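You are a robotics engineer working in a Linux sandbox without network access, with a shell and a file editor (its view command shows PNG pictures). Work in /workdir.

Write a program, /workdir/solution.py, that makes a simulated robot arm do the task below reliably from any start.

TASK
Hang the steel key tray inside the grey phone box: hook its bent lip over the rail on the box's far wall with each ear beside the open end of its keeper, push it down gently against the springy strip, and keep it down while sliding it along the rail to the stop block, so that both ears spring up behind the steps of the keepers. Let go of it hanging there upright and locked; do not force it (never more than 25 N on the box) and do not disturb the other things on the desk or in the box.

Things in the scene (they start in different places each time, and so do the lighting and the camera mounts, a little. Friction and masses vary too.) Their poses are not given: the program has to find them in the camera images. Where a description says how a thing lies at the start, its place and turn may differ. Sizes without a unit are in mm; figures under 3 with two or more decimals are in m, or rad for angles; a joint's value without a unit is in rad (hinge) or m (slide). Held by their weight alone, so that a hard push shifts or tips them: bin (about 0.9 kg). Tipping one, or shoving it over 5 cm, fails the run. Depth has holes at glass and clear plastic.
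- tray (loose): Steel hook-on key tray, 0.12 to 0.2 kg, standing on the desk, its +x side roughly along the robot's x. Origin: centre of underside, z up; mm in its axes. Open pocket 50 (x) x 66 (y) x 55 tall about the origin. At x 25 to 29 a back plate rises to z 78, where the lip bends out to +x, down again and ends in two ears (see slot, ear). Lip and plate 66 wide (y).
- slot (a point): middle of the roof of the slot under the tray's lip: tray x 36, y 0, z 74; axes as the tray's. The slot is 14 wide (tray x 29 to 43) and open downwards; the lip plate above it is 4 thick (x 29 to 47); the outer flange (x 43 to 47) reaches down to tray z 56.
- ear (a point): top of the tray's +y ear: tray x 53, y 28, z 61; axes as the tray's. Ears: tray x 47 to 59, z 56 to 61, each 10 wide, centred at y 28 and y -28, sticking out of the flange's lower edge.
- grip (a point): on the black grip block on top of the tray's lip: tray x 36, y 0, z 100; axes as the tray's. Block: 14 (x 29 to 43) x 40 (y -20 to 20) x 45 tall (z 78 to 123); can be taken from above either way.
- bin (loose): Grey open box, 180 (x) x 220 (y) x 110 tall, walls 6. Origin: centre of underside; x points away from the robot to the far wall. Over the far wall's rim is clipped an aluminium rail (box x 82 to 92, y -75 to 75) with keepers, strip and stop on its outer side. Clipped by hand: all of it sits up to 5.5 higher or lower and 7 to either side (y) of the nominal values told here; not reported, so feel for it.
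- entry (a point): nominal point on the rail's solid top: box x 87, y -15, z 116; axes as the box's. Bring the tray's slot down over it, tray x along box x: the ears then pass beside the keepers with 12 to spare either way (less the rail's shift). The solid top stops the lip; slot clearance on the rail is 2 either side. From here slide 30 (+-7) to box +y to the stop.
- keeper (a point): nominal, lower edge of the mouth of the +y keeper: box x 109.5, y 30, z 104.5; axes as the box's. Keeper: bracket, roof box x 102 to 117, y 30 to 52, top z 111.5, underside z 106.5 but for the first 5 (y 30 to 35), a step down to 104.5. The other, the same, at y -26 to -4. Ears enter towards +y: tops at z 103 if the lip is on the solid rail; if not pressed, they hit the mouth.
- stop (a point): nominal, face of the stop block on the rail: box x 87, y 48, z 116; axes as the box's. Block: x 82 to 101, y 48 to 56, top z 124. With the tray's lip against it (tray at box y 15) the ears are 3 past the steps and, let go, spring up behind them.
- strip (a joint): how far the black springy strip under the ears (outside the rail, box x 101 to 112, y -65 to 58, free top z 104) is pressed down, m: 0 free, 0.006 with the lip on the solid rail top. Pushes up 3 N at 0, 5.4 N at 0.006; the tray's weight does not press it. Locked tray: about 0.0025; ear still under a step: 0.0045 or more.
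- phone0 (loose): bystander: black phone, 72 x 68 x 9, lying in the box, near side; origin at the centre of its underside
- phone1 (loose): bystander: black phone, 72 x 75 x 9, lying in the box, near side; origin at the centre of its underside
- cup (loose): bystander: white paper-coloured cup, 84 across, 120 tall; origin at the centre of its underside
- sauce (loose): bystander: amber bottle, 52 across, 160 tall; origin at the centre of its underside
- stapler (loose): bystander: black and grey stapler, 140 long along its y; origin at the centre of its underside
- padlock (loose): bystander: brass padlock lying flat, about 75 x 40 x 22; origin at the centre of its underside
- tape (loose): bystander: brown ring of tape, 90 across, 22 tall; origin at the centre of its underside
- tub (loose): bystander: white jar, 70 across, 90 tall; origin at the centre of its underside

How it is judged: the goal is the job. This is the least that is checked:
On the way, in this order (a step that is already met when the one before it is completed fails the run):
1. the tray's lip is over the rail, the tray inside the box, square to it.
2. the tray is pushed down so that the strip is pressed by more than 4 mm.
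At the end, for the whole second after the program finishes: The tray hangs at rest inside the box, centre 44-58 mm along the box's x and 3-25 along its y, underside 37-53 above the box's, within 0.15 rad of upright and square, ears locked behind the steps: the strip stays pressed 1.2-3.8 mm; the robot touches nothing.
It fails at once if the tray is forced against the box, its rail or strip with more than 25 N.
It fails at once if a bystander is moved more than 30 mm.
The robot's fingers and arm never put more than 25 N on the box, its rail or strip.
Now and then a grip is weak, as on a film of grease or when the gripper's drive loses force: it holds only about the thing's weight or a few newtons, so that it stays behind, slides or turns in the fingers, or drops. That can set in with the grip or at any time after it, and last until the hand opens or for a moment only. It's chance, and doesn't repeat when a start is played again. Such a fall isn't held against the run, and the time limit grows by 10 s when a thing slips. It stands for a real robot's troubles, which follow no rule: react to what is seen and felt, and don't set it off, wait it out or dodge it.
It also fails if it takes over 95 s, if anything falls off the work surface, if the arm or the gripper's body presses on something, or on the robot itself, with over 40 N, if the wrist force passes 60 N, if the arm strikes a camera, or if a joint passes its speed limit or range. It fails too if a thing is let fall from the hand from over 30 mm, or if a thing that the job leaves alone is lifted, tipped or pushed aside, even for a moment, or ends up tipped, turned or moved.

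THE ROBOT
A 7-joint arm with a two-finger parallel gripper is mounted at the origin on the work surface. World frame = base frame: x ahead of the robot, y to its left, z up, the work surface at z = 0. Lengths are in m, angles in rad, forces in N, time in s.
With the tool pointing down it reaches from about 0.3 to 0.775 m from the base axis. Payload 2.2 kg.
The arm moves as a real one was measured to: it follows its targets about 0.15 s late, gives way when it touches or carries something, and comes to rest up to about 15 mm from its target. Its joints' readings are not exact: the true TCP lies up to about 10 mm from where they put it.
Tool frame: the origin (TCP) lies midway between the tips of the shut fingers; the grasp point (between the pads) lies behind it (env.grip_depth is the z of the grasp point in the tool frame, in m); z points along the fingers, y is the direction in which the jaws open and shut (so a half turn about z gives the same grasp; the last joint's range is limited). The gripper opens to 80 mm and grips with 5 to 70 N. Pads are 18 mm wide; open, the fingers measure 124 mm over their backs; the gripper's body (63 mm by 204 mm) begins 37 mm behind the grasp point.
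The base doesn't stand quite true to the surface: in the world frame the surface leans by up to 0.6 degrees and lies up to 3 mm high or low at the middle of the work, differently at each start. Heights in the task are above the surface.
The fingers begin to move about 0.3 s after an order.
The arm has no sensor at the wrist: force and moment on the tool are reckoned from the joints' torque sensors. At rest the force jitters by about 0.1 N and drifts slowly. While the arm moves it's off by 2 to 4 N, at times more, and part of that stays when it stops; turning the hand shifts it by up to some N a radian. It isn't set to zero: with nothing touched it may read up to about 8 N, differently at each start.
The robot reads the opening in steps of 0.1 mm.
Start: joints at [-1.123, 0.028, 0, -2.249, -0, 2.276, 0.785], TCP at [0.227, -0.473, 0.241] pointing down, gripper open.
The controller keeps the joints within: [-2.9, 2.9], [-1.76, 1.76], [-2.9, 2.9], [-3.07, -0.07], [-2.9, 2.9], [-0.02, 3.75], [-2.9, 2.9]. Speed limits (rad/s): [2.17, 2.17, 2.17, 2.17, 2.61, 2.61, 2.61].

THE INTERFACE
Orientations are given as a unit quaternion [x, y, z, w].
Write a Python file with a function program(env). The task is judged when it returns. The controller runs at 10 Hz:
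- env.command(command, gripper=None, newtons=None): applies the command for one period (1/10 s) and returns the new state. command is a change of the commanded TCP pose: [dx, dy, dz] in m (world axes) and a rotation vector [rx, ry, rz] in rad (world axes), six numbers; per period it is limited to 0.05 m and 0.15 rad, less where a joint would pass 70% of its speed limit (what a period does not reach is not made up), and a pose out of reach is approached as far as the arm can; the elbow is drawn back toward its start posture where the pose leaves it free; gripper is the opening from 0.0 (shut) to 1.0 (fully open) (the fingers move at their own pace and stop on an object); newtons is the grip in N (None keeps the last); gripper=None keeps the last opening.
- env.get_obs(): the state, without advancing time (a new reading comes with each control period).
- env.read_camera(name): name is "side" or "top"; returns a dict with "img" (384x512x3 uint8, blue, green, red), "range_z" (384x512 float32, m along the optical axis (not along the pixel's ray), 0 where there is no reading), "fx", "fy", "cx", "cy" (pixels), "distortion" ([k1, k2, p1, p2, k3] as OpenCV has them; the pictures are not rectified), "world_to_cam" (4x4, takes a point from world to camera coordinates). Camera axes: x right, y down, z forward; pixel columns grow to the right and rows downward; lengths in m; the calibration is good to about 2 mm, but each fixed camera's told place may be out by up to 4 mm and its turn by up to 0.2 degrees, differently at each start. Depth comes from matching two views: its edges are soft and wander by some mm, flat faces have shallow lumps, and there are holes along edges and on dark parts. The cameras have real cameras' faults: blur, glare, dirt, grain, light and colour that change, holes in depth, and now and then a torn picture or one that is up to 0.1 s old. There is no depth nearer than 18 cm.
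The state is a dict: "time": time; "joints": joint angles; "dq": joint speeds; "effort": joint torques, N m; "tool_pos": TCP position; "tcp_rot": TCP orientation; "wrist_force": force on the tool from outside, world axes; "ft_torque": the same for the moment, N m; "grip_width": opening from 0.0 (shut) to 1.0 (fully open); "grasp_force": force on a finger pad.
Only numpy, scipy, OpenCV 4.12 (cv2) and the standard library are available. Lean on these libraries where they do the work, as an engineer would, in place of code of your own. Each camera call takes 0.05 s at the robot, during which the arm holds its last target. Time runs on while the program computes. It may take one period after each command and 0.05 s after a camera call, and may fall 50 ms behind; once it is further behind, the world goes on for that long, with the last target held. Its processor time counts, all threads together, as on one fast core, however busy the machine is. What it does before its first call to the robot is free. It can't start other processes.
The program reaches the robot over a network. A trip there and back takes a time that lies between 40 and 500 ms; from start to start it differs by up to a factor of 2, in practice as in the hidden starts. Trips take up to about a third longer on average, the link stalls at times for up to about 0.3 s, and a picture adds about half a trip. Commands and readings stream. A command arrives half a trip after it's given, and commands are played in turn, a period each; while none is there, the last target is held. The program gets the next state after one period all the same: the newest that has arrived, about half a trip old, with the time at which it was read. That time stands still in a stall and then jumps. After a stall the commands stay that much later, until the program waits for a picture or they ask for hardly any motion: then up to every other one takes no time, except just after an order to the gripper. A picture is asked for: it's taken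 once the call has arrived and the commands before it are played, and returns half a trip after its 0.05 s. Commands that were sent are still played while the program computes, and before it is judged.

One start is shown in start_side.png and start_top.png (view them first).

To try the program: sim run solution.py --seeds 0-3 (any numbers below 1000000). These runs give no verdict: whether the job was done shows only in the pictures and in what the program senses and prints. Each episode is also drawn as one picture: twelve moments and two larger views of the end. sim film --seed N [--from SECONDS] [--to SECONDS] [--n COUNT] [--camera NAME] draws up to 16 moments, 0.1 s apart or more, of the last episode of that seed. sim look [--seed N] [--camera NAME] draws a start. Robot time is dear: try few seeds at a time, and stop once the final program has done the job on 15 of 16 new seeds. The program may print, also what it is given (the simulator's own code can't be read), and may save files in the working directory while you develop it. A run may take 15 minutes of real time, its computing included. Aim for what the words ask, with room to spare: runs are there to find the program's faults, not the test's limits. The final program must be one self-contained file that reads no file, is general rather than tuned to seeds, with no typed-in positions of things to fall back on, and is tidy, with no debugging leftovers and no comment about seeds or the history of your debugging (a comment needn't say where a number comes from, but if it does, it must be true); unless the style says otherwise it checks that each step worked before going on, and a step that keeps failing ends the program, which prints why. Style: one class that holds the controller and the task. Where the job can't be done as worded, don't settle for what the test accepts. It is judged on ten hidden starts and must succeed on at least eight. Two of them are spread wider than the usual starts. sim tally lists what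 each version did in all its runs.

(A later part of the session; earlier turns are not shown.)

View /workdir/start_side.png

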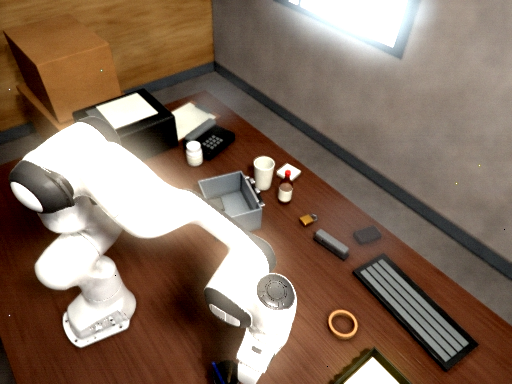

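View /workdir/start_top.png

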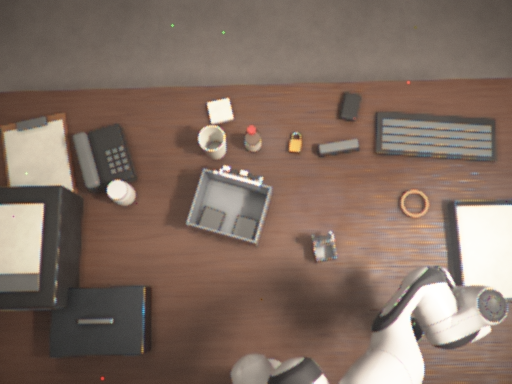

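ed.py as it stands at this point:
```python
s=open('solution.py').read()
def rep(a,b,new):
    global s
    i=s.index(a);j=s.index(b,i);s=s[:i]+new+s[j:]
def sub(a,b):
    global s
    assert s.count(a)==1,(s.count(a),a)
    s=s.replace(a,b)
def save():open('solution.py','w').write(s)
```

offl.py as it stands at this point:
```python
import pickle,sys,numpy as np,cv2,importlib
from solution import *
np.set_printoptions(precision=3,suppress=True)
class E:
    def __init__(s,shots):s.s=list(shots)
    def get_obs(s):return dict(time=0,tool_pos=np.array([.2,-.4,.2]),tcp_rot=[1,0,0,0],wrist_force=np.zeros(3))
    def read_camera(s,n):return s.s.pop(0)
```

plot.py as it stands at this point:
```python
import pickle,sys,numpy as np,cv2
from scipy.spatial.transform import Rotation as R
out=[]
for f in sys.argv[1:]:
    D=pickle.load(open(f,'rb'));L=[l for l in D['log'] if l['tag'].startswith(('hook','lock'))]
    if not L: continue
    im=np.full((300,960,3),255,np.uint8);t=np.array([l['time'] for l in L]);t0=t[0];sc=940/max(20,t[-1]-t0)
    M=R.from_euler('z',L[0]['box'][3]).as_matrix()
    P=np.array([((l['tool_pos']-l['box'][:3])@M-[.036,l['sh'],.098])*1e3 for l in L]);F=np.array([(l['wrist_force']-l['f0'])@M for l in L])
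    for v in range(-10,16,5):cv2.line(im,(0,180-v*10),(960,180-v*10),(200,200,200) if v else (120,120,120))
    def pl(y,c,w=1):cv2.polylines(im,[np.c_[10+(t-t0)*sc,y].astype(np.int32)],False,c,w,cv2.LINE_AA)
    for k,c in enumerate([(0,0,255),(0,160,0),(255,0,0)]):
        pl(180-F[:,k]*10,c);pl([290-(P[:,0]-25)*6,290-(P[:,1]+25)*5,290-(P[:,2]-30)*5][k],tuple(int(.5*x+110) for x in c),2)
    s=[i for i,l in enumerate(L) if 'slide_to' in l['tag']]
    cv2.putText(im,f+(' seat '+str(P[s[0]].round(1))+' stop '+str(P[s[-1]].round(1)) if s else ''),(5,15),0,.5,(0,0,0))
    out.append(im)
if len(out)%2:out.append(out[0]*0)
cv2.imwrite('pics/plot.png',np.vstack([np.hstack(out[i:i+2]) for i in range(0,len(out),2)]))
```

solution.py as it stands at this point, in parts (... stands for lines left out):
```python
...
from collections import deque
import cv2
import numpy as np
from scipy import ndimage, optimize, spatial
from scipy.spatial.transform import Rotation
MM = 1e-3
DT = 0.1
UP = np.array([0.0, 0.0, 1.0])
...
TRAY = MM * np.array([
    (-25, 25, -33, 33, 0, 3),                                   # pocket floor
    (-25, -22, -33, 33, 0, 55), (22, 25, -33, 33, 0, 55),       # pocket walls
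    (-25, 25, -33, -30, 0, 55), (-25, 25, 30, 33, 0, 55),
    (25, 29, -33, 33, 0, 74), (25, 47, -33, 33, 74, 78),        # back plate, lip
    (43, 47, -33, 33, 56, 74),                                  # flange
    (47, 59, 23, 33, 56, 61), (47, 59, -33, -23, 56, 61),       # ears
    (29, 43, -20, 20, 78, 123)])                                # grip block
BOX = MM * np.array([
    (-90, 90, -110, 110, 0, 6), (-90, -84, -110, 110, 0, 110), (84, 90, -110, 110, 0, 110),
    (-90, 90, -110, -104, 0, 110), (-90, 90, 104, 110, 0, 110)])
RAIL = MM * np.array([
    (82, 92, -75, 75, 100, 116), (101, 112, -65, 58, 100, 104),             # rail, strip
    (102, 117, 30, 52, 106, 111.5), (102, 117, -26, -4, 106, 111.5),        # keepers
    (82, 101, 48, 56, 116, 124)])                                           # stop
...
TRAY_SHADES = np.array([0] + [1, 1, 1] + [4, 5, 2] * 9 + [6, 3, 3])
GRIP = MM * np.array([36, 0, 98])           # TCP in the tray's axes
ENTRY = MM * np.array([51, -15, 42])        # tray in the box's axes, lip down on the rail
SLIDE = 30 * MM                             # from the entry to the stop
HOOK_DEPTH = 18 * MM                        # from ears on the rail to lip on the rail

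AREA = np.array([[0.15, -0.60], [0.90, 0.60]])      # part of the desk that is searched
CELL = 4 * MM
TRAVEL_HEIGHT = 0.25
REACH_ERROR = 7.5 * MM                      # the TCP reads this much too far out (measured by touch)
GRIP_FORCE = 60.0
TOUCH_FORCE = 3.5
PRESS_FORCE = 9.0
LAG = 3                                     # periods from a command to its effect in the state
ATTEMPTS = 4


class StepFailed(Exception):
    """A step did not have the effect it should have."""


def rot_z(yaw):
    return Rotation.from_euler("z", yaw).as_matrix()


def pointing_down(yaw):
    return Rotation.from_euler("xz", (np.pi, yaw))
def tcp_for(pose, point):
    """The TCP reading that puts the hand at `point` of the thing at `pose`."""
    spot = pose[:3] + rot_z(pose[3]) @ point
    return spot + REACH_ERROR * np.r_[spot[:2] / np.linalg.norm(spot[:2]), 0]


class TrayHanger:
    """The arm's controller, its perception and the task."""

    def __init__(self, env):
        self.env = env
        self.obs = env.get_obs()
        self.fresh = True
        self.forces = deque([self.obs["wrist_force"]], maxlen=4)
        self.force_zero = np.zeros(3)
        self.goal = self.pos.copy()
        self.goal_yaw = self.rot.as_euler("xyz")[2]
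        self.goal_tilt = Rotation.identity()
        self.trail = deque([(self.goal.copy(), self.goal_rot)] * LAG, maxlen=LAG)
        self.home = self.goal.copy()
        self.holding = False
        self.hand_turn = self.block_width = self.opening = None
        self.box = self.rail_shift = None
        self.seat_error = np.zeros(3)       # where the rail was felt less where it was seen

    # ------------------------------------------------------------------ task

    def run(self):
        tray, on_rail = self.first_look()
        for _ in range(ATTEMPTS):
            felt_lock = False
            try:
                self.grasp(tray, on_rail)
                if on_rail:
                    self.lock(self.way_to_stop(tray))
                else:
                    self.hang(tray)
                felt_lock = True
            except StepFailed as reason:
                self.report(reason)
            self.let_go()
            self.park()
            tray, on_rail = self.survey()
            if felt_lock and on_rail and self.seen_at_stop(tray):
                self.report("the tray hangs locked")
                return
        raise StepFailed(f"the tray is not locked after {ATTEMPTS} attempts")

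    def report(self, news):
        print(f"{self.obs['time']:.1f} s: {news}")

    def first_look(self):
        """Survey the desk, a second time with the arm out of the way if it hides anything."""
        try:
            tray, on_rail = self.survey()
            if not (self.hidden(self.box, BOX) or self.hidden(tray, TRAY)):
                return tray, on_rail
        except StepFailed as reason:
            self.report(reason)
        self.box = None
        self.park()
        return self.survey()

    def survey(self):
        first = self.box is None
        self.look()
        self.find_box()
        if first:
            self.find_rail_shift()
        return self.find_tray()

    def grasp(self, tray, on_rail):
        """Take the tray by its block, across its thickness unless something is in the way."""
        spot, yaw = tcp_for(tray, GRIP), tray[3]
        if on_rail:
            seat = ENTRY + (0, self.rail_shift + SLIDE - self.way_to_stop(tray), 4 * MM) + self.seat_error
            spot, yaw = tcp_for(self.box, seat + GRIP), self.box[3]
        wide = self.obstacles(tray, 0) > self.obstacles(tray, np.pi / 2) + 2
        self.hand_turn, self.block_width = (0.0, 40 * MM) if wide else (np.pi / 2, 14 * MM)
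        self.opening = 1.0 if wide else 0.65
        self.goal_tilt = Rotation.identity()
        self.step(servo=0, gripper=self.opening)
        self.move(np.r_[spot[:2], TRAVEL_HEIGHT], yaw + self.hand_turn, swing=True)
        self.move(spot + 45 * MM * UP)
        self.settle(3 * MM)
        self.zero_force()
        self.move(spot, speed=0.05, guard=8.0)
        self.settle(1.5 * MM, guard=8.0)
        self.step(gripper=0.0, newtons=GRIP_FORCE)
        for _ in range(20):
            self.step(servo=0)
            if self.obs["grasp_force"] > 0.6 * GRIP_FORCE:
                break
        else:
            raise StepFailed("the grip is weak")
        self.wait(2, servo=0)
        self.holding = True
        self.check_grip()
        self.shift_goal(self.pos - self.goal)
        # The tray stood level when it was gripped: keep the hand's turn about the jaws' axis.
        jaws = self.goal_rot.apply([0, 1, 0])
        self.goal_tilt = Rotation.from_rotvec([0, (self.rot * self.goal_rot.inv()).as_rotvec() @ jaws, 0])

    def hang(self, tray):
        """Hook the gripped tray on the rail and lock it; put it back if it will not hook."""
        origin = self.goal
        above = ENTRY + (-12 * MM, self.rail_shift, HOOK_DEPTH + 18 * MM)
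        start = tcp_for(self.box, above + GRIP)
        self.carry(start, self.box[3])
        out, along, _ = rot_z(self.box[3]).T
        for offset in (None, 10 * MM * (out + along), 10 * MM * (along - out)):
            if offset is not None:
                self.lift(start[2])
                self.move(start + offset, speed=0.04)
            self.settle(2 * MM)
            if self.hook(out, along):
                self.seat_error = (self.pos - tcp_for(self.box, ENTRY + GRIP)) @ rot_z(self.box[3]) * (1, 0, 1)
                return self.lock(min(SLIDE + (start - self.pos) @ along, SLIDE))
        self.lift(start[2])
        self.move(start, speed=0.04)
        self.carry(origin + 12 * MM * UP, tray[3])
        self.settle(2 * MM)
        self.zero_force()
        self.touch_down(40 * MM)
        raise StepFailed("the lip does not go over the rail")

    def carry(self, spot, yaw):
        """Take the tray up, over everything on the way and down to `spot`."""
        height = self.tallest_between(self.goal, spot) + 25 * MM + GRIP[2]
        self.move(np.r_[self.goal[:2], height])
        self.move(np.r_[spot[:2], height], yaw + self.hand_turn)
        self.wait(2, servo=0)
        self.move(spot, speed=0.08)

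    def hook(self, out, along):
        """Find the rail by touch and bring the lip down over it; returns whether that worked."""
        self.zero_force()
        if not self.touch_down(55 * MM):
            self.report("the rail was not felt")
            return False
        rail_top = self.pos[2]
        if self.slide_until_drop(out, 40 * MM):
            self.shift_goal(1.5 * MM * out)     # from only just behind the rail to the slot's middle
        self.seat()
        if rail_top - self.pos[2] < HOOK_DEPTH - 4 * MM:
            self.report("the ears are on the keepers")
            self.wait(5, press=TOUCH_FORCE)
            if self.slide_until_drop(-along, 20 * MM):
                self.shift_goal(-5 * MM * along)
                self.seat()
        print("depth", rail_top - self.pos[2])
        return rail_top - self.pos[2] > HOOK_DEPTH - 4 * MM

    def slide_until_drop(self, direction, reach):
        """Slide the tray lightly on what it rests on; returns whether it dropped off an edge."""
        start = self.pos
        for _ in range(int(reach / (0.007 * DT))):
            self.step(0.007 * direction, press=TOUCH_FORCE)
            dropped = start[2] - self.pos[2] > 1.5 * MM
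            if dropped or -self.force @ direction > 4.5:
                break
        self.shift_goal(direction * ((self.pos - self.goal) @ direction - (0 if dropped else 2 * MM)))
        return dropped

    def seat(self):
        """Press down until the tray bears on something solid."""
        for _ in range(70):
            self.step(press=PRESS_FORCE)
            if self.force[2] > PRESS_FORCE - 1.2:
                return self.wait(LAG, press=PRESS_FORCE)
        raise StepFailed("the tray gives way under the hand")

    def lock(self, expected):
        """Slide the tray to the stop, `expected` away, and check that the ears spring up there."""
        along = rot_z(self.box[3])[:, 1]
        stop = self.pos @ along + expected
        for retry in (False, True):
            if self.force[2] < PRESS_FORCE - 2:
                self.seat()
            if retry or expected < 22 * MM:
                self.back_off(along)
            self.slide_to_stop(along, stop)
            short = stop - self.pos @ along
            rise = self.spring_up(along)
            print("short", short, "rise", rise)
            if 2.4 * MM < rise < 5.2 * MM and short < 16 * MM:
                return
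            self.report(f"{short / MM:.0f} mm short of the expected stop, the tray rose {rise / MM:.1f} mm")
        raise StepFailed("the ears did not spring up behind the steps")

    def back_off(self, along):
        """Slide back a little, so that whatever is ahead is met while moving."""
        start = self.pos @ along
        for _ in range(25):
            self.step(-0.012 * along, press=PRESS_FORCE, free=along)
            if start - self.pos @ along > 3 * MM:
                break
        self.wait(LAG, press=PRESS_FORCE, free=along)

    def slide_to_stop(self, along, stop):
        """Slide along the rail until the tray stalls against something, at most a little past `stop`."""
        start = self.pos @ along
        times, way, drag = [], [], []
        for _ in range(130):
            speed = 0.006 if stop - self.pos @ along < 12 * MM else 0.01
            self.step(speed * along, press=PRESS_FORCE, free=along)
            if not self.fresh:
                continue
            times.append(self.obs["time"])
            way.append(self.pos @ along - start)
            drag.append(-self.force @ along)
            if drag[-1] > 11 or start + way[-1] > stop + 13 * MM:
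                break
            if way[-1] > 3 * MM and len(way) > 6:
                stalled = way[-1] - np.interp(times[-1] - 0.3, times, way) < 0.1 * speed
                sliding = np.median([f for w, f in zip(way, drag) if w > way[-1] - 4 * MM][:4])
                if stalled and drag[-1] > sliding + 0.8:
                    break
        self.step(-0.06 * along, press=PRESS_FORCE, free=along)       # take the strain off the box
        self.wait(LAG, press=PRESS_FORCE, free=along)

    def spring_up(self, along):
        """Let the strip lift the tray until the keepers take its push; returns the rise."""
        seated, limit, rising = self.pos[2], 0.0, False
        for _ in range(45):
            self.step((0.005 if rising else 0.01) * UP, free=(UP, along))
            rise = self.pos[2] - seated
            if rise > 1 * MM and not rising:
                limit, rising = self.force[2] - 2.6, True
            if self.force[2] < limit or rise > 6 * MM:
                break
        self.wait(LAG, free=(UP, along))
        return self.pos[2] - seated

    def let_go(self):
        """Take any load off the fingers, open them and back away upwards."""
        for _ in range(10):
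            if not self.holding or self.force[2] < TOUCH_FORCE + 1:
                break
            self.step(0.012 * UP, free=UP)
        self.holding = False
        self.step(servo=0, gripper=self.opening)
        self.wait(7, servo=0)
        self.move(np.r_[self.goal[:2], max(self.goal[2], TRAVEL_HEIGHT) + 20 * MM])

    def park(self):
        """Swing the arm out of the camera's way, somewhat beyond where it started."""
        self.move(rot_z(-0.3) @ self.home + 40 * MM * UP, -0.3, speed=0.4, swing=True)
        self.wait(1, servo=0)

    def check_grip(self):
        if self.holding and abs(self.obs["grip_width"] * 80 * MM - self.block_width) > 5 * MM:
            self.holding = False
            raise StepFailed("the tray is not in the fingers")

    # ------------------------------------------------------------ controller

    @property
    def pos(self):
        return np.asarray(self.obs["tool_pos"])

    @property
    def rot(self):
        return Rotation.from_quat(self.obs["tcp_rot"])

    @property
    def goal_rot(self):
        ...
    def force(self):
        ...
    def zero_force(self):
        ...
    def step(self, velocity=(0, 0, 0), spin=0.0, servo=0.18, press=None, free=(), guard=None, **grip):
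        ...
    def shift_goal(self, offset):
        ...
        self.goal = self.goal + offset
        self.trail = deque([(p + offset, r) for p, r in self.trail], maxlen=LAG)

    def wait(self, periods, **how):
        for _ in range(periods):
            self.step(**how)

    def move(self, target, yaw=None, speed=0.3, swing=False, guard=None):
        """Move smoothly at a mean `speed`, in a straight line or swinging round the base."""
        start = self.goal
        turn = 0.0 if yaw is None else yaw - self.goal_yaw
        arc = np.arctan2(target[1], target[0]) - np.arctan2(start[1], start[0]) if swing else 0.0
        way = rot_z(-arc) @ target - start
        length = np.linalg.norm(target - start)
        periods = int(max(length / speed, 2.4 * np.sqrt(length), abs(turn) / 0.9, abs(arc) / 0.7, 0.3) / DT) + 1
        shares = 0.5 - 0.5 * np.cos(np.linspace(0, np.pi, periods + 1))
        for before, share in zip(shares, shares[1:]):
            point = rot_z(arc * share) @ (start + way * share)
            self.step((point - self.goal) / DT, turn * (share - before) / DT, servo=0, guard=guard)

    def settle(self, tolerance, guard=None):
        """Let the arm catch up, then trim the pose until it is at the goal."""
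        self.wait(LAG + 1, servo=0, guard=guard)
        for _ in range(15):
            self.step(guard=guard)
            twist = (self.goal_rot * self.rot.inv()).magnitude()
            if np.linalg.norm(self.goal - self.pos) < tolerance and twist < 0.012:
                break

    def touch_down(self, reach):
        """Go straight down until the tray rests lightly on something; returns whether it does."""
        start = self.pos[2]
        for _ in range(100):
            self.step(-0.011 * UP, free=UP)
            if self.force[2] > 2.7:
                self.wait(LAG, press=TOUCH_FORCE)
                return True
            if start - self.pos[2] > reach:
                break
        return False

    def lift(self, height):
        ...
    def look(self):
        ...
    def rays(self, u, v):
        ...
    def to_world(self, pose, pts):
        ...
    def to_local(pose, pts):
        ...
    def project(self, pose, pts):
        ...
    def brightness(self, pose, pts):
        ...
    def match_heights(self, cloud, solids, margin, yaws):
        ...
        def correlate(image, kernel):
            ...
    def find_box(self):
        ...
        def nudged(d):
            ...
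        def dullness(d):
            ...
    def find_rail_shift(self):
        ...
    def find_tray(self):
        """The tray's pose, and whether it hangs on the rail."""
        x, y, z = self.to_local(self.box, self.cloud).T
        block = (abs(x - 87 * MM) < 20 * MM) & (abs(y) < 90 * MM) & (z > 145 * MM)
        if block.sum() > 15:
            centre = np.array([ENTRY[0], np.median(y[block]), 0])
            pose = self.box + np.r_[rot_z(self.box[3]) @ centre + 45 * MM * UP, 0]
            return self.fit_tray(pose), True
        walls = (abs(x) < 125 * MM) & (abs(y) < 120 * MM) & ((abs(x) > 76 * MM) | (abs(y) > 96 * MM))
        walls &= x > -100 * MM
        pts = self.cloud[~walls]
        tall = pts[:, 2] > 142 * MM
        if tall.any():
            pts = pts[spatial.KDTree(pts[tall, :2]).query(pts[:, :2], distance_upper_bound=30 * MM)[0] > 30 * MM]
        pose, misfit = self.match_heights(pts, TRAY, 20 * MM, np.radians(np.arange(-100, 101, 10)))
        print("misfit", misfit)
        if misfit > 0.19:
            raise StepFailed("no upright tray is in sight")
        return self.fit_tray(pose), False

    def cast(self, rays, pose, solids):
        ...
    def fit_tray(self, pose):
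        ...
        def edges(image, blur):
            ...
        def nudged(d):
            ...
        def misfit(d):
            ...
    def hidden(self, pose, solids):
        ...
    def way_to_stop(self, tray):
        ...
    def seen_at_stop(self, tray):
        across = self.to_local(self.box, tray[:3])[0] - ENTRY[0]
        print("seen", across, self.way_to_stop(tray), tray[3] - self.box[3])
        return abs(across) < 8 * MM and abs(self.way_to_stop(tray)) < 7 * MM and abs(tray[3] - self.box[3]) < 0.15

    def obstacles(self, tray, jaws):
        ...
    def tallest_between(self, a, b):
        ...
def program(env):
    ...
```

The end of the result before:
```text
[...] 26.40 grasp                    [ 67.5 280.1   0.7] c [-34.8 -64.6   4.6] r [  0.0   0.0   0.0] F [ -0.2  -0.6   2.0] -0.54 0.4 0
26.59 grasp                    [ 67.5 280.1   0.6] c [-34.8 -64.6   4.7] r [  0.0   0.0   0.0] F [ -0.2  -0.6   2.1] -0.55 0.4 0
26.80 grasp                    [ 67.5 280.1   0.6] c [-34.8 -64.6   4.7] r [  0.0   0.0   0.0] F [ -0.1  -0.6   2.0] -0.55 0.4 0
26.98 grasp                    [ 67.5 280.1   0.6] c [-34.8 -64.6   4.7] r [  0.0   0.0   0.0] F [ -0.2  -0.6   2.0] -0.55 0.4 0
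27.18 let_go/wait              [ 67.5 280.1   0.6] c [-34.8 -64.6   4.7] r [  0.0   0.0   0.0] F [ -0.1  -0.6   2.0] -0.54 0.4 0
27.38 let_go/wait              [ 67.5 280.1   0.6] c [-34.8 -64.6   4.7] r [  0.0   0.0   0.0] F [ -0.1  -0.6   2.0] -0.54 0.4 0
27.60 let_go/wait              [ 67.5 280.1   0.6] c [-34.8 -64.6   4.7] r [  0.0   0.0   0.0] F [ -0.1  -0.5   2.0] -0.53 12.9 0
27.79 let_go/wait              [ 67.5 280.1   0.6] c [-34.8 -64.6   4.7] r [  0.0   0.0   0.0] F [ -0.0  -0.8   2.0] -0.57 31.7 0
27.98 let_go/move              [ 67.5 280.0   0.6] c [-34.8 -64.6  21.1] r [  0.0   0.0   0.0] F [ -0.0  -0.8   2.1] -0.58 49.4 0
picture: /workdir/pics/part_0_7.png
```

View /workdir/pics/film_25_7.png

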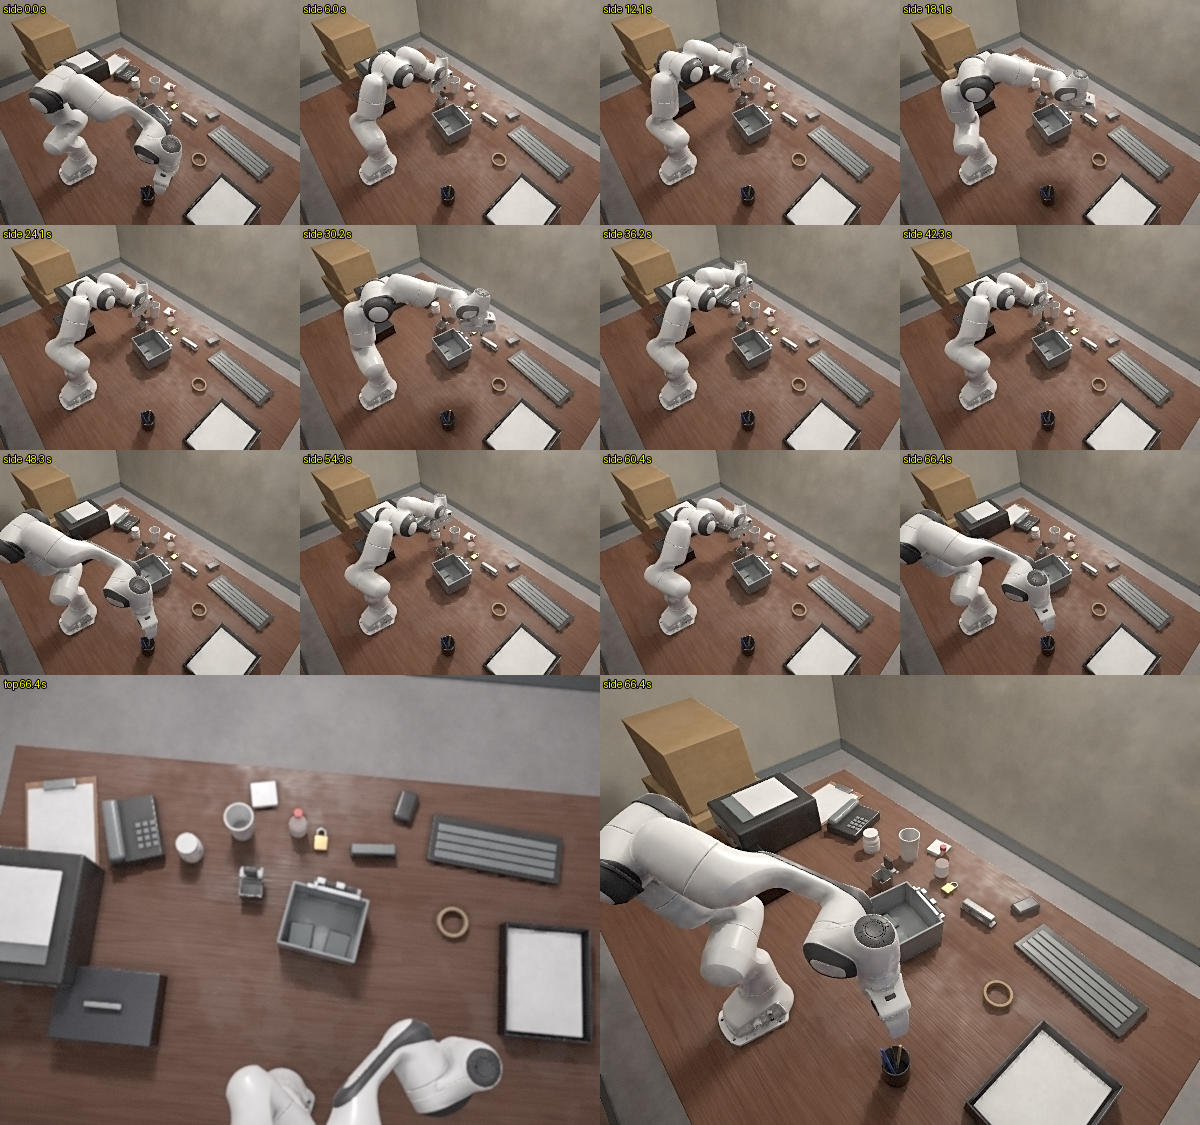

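```bash
cd /workdir; python3 - <<'E'
from ed import *
sub('''def rot_z(yaw):''','''class WeakGrip(StepFailed):
    """The fingers are on the tray but have lost their force."""


def rot_z(yaw):''')
rep("        self.step(gripper=0.0, newtons","        self.shift_goal(self.pos - self.goal)\n        # The",'''        self.step(servo=0, gripper=0.0, newtons=GRIP_FORCE)
        for _ in range(18):
            self.step(servo=0)
            if self.obs["grasp_force"] > 0.6 * GRIP_FORCE:
                break
        self.wait(2, servo=0)
        self.holding, self.weakened, self.need_firm_grip = True, False, True
        self.check_grip()
''')
rep("    def hang(","    def carry(",'''    def hang(self, tray):
        """Hook the gripped tray on the rail and lock it, or else put it back on the desk."""
        origin = self.goal
        above = ENTRY + (-12 * MM, self.rail_shift, HOOK_DEPTH + 18 * MM)
        start = tcp_for(self.box, above + GRIP)
        out, along, _ = rot_z(self.box[3]).T
        try:
            self.carry(start, self.box[3])
        except WeakGrip:
            self.put_back(origin, tray[3])
            raise
        self.need_firm_grip = False         # from here the rail is the nearest support
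        for offset in (None, 10 * MM * (along + out), 10 * MM * (along - out)):
            if offset is not None:
                self.lift(start[2])
                self.move(start + offset, speed=0.04)
            self.settle(2 * MM)
            if self.hook(out, along):
                self.seat_error = (self.pos - tcp_for(self.box, ENTRY + GRIP)) @ rot_z(self.box[3]) * (1, 0, 1)
                self.need_firm_grip = True
                self.lock(min(SLIDE + (start - self.pos) @ along, SLIDE))
                return
        self.lift(start[2])
        self.move(start, speed=0.04)
        self.put_back(origin, tray[3])
        raise StepFailed("the lip does not go over the rail")

    def put_back(self, origin, yaw):
        self.need_firm_grip = False
        if np.linalg.norm((origin - self.goal)[:2]) < 10 * MM:
            self.move(np.r_[origin[:2], min(self.goal[2], origin[2] + 22 * MM)], speed=0.1)
        else:
            self.carry(origin + 22 * MM * UP, yaw)
        self.wait(LAG + 2, servo=0)
        self.zero_force()
        self.touch_down(40 * MM)

''')
rep("        rail_top = self.pos[2]\n","    def seat(",'''        self.slide_until_drop(out, 30 * MM, 1.5 * MM)
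        rail_top = self.rest_height
        self.seat()
        if rail_top - self.pos[2] < HOOK_DEPTH - 4 * MM:
            self.report("the ears are on the keepers")
            self.wait(5, press=TOUCH_FORCE)
            if self.slide_until_drop(-along, 20 * MM, 5 * MM):
                self.seat()
        print("depth", rail_top - self.pos[2])
        return rail_top - self.pos[2] > HOOK_DEPTH - 4 * MM

    def slide_until_drop(self, direction, reach, clearance):
        """Slide the tray lightly on its support; if it drops off the edge, go `clearance` beyond."""
        self.rest_height, drag = self.pos[2], -self.force @ direction
        for _ in range(int(reach / (0.007 * DT))):
            self.step(0.007 * direction, press=TOUCH_FORCE)
            if self.weakened and self.force[2] > 2:
                self.rest_height = self.pos[2]      # the fingers are sliding down the block
            dropped = self.rest_height - self.pos[2] > 1.5 * MM
            if dropped or -self.force @ direction > max(drag, 0) + 3.3:
                break
        self.shift_goal(direction * ((self.pos - self.goal) @ direction + (clearance if dropped else -2 * MM)))
        return dropped

''')
rep("    def check_grip(","    # ------------------------------------------------------------ controller",'''    def check_grip(self):
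        if not self.holding:
            return
        if abs(self.obs["grip_width"] * 80 * MM - self.block_width) > 5 * MM:
            self.holding = False
            raise StepFailed("the tray is not in the fingers")
        self.weakened |= self.obs["grasp_force"] < 0.3 * GRIP_FORCE
        if self.weakened and self.need_firm_grip:
            self.need_firm_grip = False
            raise WeakGrip("the grip went weak")

''')
sub("        self.holding = False\n        self.hand_turn","        self.holding = self.weakened = self.need_firm_grip = False\n        self.rest_height = None\n        self.hand_turn")
sub("-0.3, speed=0.4, swing=True)\n        self.wait(1, servo=0)","-0.3, swing=True)")
sub("speed=0.3, swing","speed=0.28, swing")
sub("length = np.linalg.norm(target - start)","length = np.hypot(np.linalg.norm(way), arc * max(np.hypot(*start[:2]), np.hypot(*target[:2])))")
sub("    def settle(",'''    def arrive(self):
        """After a long move, wait for the arm and make up what its speed limits held back."""
        for _ in range(12):
            self.step(servo=0)
            if np.linalg.norm(self.goal - self.pos) < 18 * MM:
                return
        target = self.goal
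        self.shift_goal(self.pos - target)
        self.move(target)

    def settle(''')
sub("swing=True)\n        self.move(spot + 45","swing=True)\n        self.arrive()\n        self.move(spot + 45")
sub("""yaw + self.hand_turn)
        self.wait(2, servo=0)""","""yaw + self.hand_turn)
        self.arrive()""")
sub("np.arange(-100, 101, 10)","np.arange(-200, 111, 10)")
save()
E
cat > inject.py <<'E'
_cmd=_Rec.command
def _inj(s,c,**k):
    f=sys._getframe(1);n=[]
    while f: n.append(f.f_code.co_name); f=f.f_back
    if WHERE in n and not getattr(s,'done',0):
        s.n=getattr(s,'n',0)+1
        if s.n>=AFTER: s.done=1; k=dict(k,newtons=5,gripper=0.0); print('inject',s.h.obs['time'])
    return _cmd(s,c,**k)
_Rec.command=_inj
E
sed -i 's/while f and f.f_code.co_name!=.run.: n.append(f.f_code.co_name); f=f.f_back/while f and f.f_code.co_name!="run": n+=[f.f_code.co_name]*(f.f_code.co_name not in ("_inj","hang")); f=f.f_back/' devtail.py
t(){ cat solution.py devtail.py inject.py > dev$1.py; echo "WHERE='$2';AFTER=$3" >> dev$1.py; sim run dev$1.py --seeds $1-$1; }
t 7 carry 20; t 12 slide_to_stop 12; t 13 touch_down 3
```

```text
seed 7: ran (67.59 s, 2.61 s of it while the program computed)
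  peaks (forces smoothed over 0.04 s; joint_speed as a share of its limit): {'wrist_N': 10.33, 'joint_speed': 0.25}
  printed:
    misfit 0.09793502
    inject 12.7333
    20.2 s: the grip went weak
    misfit 0.10645568
    depth 0.01789104853280335
    short 0.00035867980637329516 rise 0.0038140011223142534
    seen -0.004214906046799867 0.00032849705786101163 -0.03078024643043592
    65.1 s: the tray hangs locked
    data/r_6256.pkl box [ 0.481 -0.076  0.    -0.163] shift -0.006500000000000001 moved [-0.  0.  0.  0.]
seed 7 drawn, picture: /workdir/pics/film_26_7.png
1 run
seed 12: ran (58.49 s, 1.67 s of it while the program computed)
  peaks (forces smoothed over 0.04 s; joint_speed as a share of its limit): {'wrist_N': 15.46, 'joint_speed': 0.32}
  printed:
    misfit 0.11441493
    depth 0.018188498217175664
    inject 26.4917
    26.8 s: the grip went weak
    short 0.0006569496028538541 rise 0.003583672979167396
    seen -0.003873951267165228 0.0017980025377215686 0.02575512570066482
    55.9 s: the tray hangs locked
    data/r_3140.pkl box [ 0.493 -0.211  0.    -0.196] shift 0.006 moved [ 0.1 -0.   0.  -0. ]
seed 12 drawn, picture: /workdir/pics/film_27_12.png
1 run
seed 13: ran (55.48 s, 1.75 s of it while the program computed)
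  peaks (forces smoothed over 0.04 s; joint_speed as a share of its limit): {'wrist_N': 13.87, 'joint_speed': 0.35}
  printed:
    misfit 0.10504699
    inject 17.85
    depth 0.01763183621670808
    26.6 s: the grip went weak
    short 0.004181495532540935 rise 0.0036321795534229595
    seen -0.0017380535759810786 0.005020616707732947 0.020929622191706174
    53.0 s: the tray hangs locked
    data/r_7542.pkl box [ 0.371 -0.264  0.    -0.143] shift -0.0015 moved [-0.1 -0.1  0.   0. ]
seed 13 drawn, picture: /workdir/pics/film_28_13.png
1 run
```

```bash
cd /workdir; cat > endview.py <<'E'
from offl import *
import io,contextlib
T=[]
for f in sys.argv[1:]:
    D=pickle.load(open(f,'rb'));h=TrayHanger(E(D['shots'][-3:]));h.box=D['log'][-1]['box'];h.rail_shift=D['log'][-1]['sh']
    try:
        with contextlib.redirect_stdout(io.StringIO()): p,on=h.survey()
    except StepFailed as e: p,on=h.box,False
    g=np.stack(np.mgrid[130:0:-.5,90:-70:-.5],-1).reshape(-1,2)*MM+(0,h.rail_shift)
    uv=h.project(h.box,np.c_[g,np.full(len(g),.115)]).reshape(260,320,2).astype(np.float32)
    im=cv2.remap(h.image,uv[...,0],uv[...,1],cv2.INTER_CUBIC).clip(0,255).astype(np.uint8)
    for y in(48,-18):cv2.line(im,(int((90-y)*2),55),(int((90-y)*2),125),(0,0,255))
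    cv2.putText(im,'%s %s %.1f'%(f[7:11],on,h.way_to_stop(p)*1e3),(3,250),0,.5,(0,255,0));T.append(im)
while len(T)%5:T.append(T[0]*0)
cv2.imwrite('pics/end.png',np.vstack([np.hstack(T[i:i+5]) for i in range(0,len(T),5)]))
E
python3 endview.py data/r_{5196,2701,5394,0100,6066,5338,8424,6439,3361,2344,8901,6256,3140,7542}.pkl; python3 plot.py data/r_{3140,7542,6256,8901,6439,5338}.pkl
```

View /workdir/pics/end.png

View /workdir/pics/plot.png

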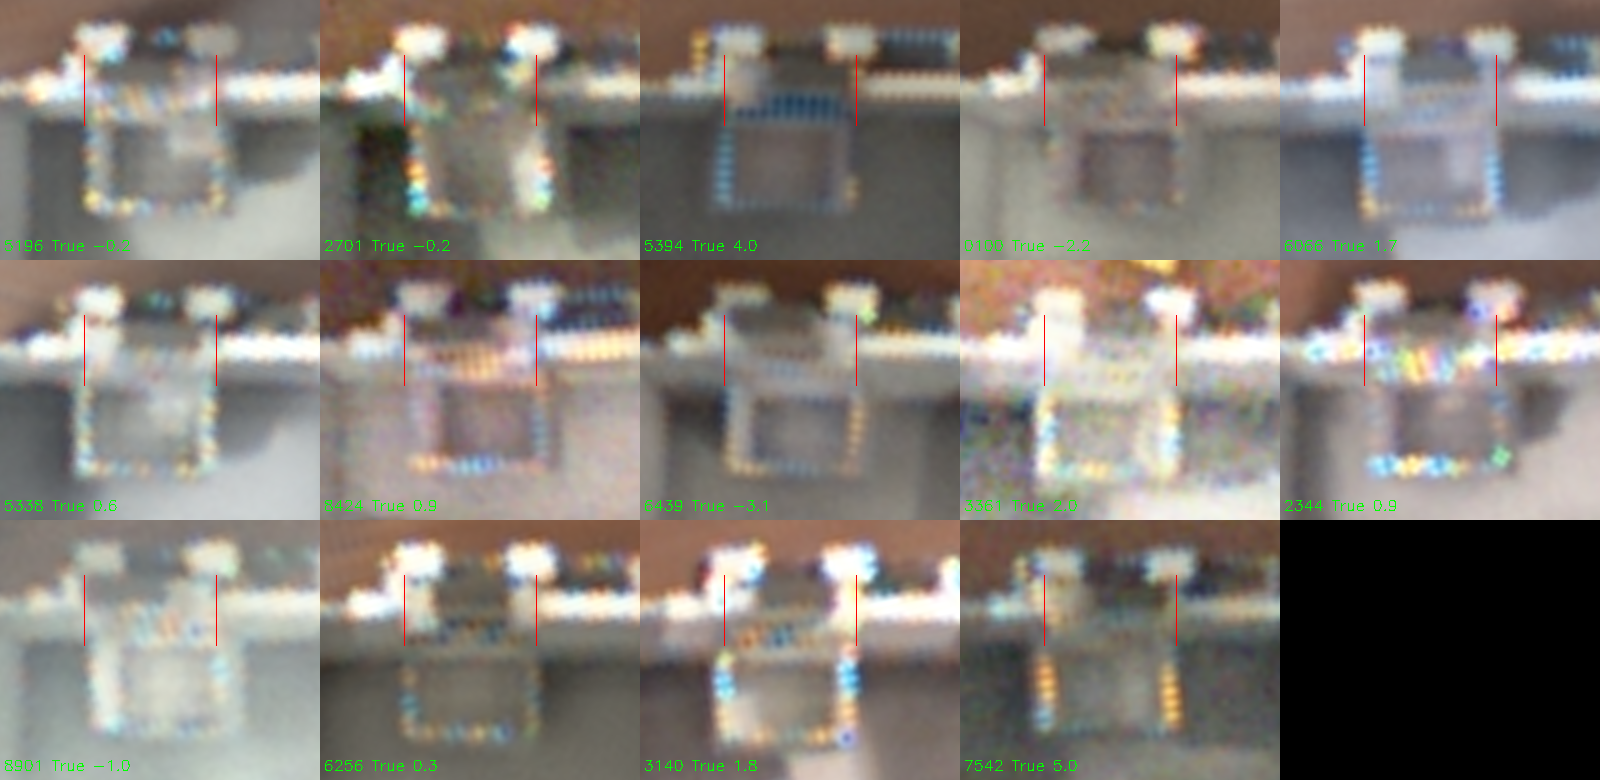

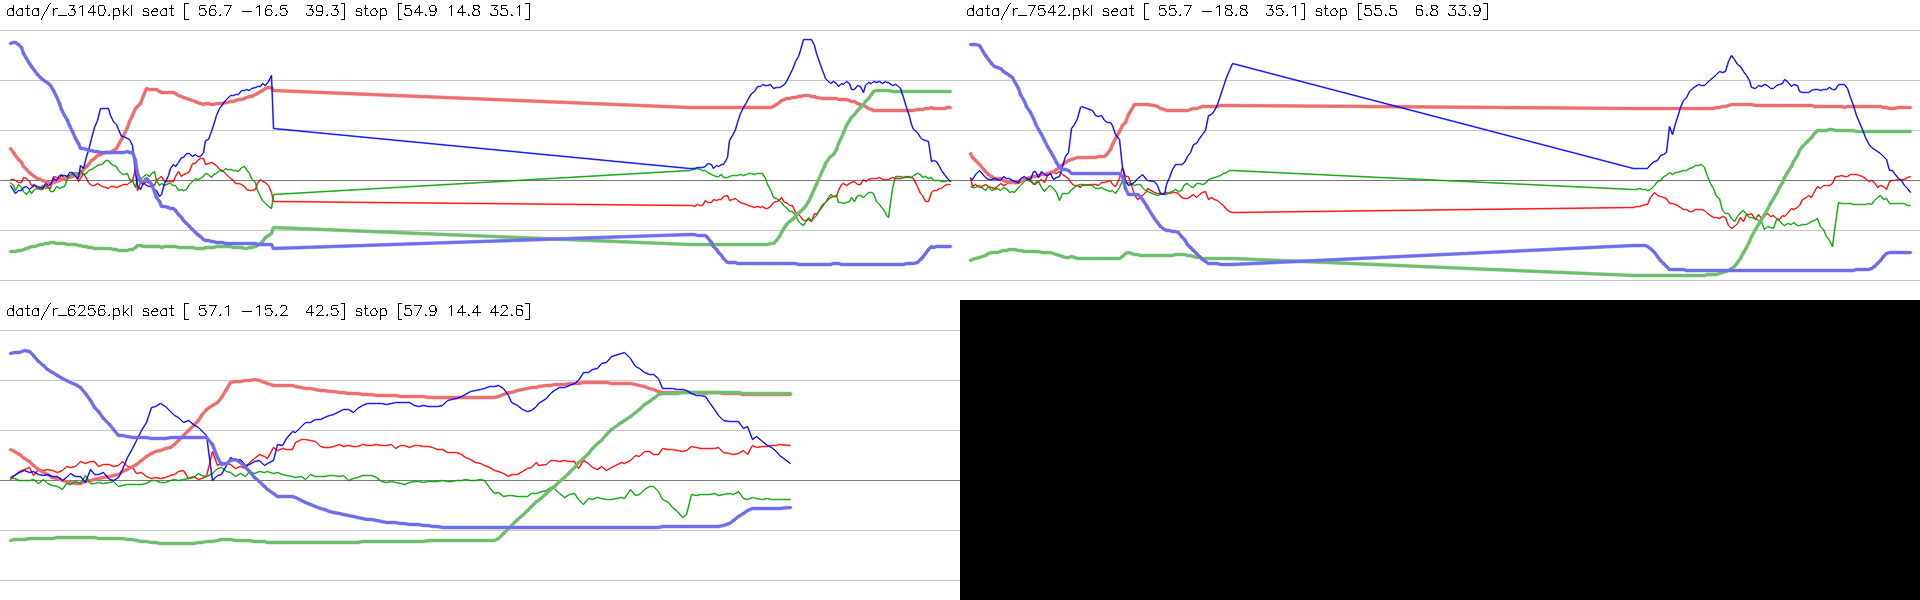

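```bash
cd /workdir; python3 - <<'E'
from ed import *
sub("PRESS_FORCE = 9.0","PRESS_FORCE = 10.0")
rep("    def seat(","    def lock(",'''    def seat(self):
        """Press down until the tray bears on something solid."""
        heights = deque([np.inf], maxlen=4)
        for _ in range(80):
            self.step(press=PRESS_FORCE + 0.5)
            if self.fresh:
                heights.append(self.pos[2])
            if self.force[2] > PRESS_FORCE - 1.5 and heights[0] - heights[-1] < 0.3 * MM:
                return
        raise StepFailed("the tray gives way under the hand")

''')
sub("""                self.wait(LAG, press=TOUCH_FORCE)
                return True
""","""                felt_at = self.pos[2]
                self.wait(LAG, press=TOUCH_FORCE)
                if felt_at - self.pos[2] < 1.5 * MM:
                    return True
                if not self.weakened:
                    self.zero_force()       # the hand kept going, so the reading had drifted
""")
sub("(z > 145 * MM)\n        if block.sum() > 15:","(z > 136 * MM)\n        if block.sum() > 15:")
sub("abs(across) < 8 * MM and abs(self.way_to_stop(tray)) < 7 * MM","abs(across) < 9 * MM and abs(self.way_to_stop(tray)) < 8 * MM")
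sub("""            self.let_go()
            self.park()
""","""            self.let_go()
            if felt_lock and self.obs["time"] > LAST_CHECK:
                self.report("the tray was felt to lock; there is no time left to act on a look")
                return
            self.park()
""")
sub("ATTEMPTS = 4\n","ATTEMPTS = 4\nLAST_CHECK = 64.0                           # s; a look and another attempt take about 30 s\n")
save()
E
cat > t3.py <<'E'
from offl import *
import glob
for f in sorted(glob.glob('data/r_*.pkl')):
    D=pickle.load(open(f,'rb'));r=[]
    for sh in(D['shots'][:3],D['shots'][-3:]):
        h=TrayHanger(E(sh));h.look();h.box=D['log'][-1]['box'];x,y,z=h.to_local(h.box,h.cloud).T
        r.append(int(((abs(x-.087)<.02)&(abs(y)<.09)&(z>.136)).sum()))
    print(r,end=' ')
E
python3 t3.py; echo
v(){ sed "$2" solution.py > tmp.py; cmp -s tmp.py solution.py && echo SAME; cat tmp.py devtail.py > dev$1.py; sim run dev$1.py --seeds $1-$1; }
v 14 's/wide = self.obst.*/wide = True/'; v 15 's/(-12 \* MM, self.rail_shift,/(-12 * MM, self.rail_shift + 0.018,/'; v 16 's/(-12 \* MM, self.rail_shift,/(-12 * MM, self.rail_shift - 0.018,/'; v 17 's/(-12 \* MM, self.rail_shift,/(0 * MM, self.rail_shift,/'
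```

```text
[0, 66] [0, 71] [0, 92] [0, 69] [0, 71] [0, 74] [0, 91] [0, 75] [0, 69] [0, 53] [0, 85] [0, 79] [0, 61] [0, 90] [0, 107] 
seed 14: ran (38.78 s, 1.2 s of it while the program computed)
  peaks (forces smoothed over 0.04 s; joint_speed as a share of its limit): {'wrist_N': 11.69, 'joint_speed': 0.23}
  printed:
    misfit 0.116122305
    depth 0.01739279985911285
    short 0.0008557606878025759 rise 0.0034856670466790196
    seen -0.002272318430557467 -0.00028792165947692273 -0.0085840020708437
    36.2 s: the tray hangs locked
    data/r_6564.pkl box [ 0.547 -0.146  0.     0.218] shift -0.005 moved [2.8 1.1 0.  1.6]
seed 14 drawn, picture: /workdir/pics/film_29_14.png
1 run
seed 15: ran (45.59 s, 1.23 s of it while the program computed)
  peaks (forces smoothed over 0.04 s; joint_speed as a share of its limit): {'wrist_N': 9.65, 'joint_speed': 0.41}
  printed:
    misfit 0.1174078
    24.8 s: the ears are on the keepers
    depth 0.018256960658641852
    short 0.004297320182001463 rise 0.0031473745566001077
    seen 7.868166306615465e-06 -0.0006366414280999568 -0.016550035177366862
    42.9 s: the tray hangs locked
    data/r_0428.pkl box [ 0.488  0.348  0.    -0.274] shift -0.006500000000000001 moved [-1.1  0.9  0.   0.1]
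seed 15 drawn, picture: /workdir/pics/film_30_15.png
1 run
seed 16: ran (69.1 s, 1.34 s of it while the program computed)
  peaks (forces smoothed over 0.04 s; joint_speed as a share of its limit): {'wrist_N': 14.42, 'joint_speed': 0.27}
  printed:
    misfit 0.11176407
    23.2 s: the ears are on the keepers
    depth 0.004836579813865788
    37.3 s: the ears are on the keepers
    depth 0.011851827507310536
    41.6 s: the tray is caught
    short -0.001450575208440219 rise 0.003165278578641878
    67.7 s: the tray was felt to lock; there is no time left to act on a look
    data/r_1634.pkl box [ 0.399 -0.135  0.    -0.091] shift 0.005 moved [ 5.7 -2.2  0.   0.6]
seed 16 drawn, picture: /workdir/pics/film_31_16.png
1 run
seed 17: ran (39.1 s, 1.08 s of it while the program computed)
  peaks (forces smoothed over 0.04 s; joint_speed as a share of its limit): {'wrist_N': 12.0, 'joint_speed': 0.42}
  printed:
    misfit 0.103397906
    depth 0.01795112096149204
    short 0.002895745796092364 rise 0.0037048588879607103
    seen 0.00027744768631580985 -0.0008609727129827091 -0.047062370935626416
    36.5 s: the tray hangs locked
    data/r_9450.pkl box [ 0.526  0.223  0.    -0.079] shift -0.003 moved [ 0.  0.  0. -0.]
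seed 17 drawn, picture: /workdir/pics/film_32_17.png
1 run
```

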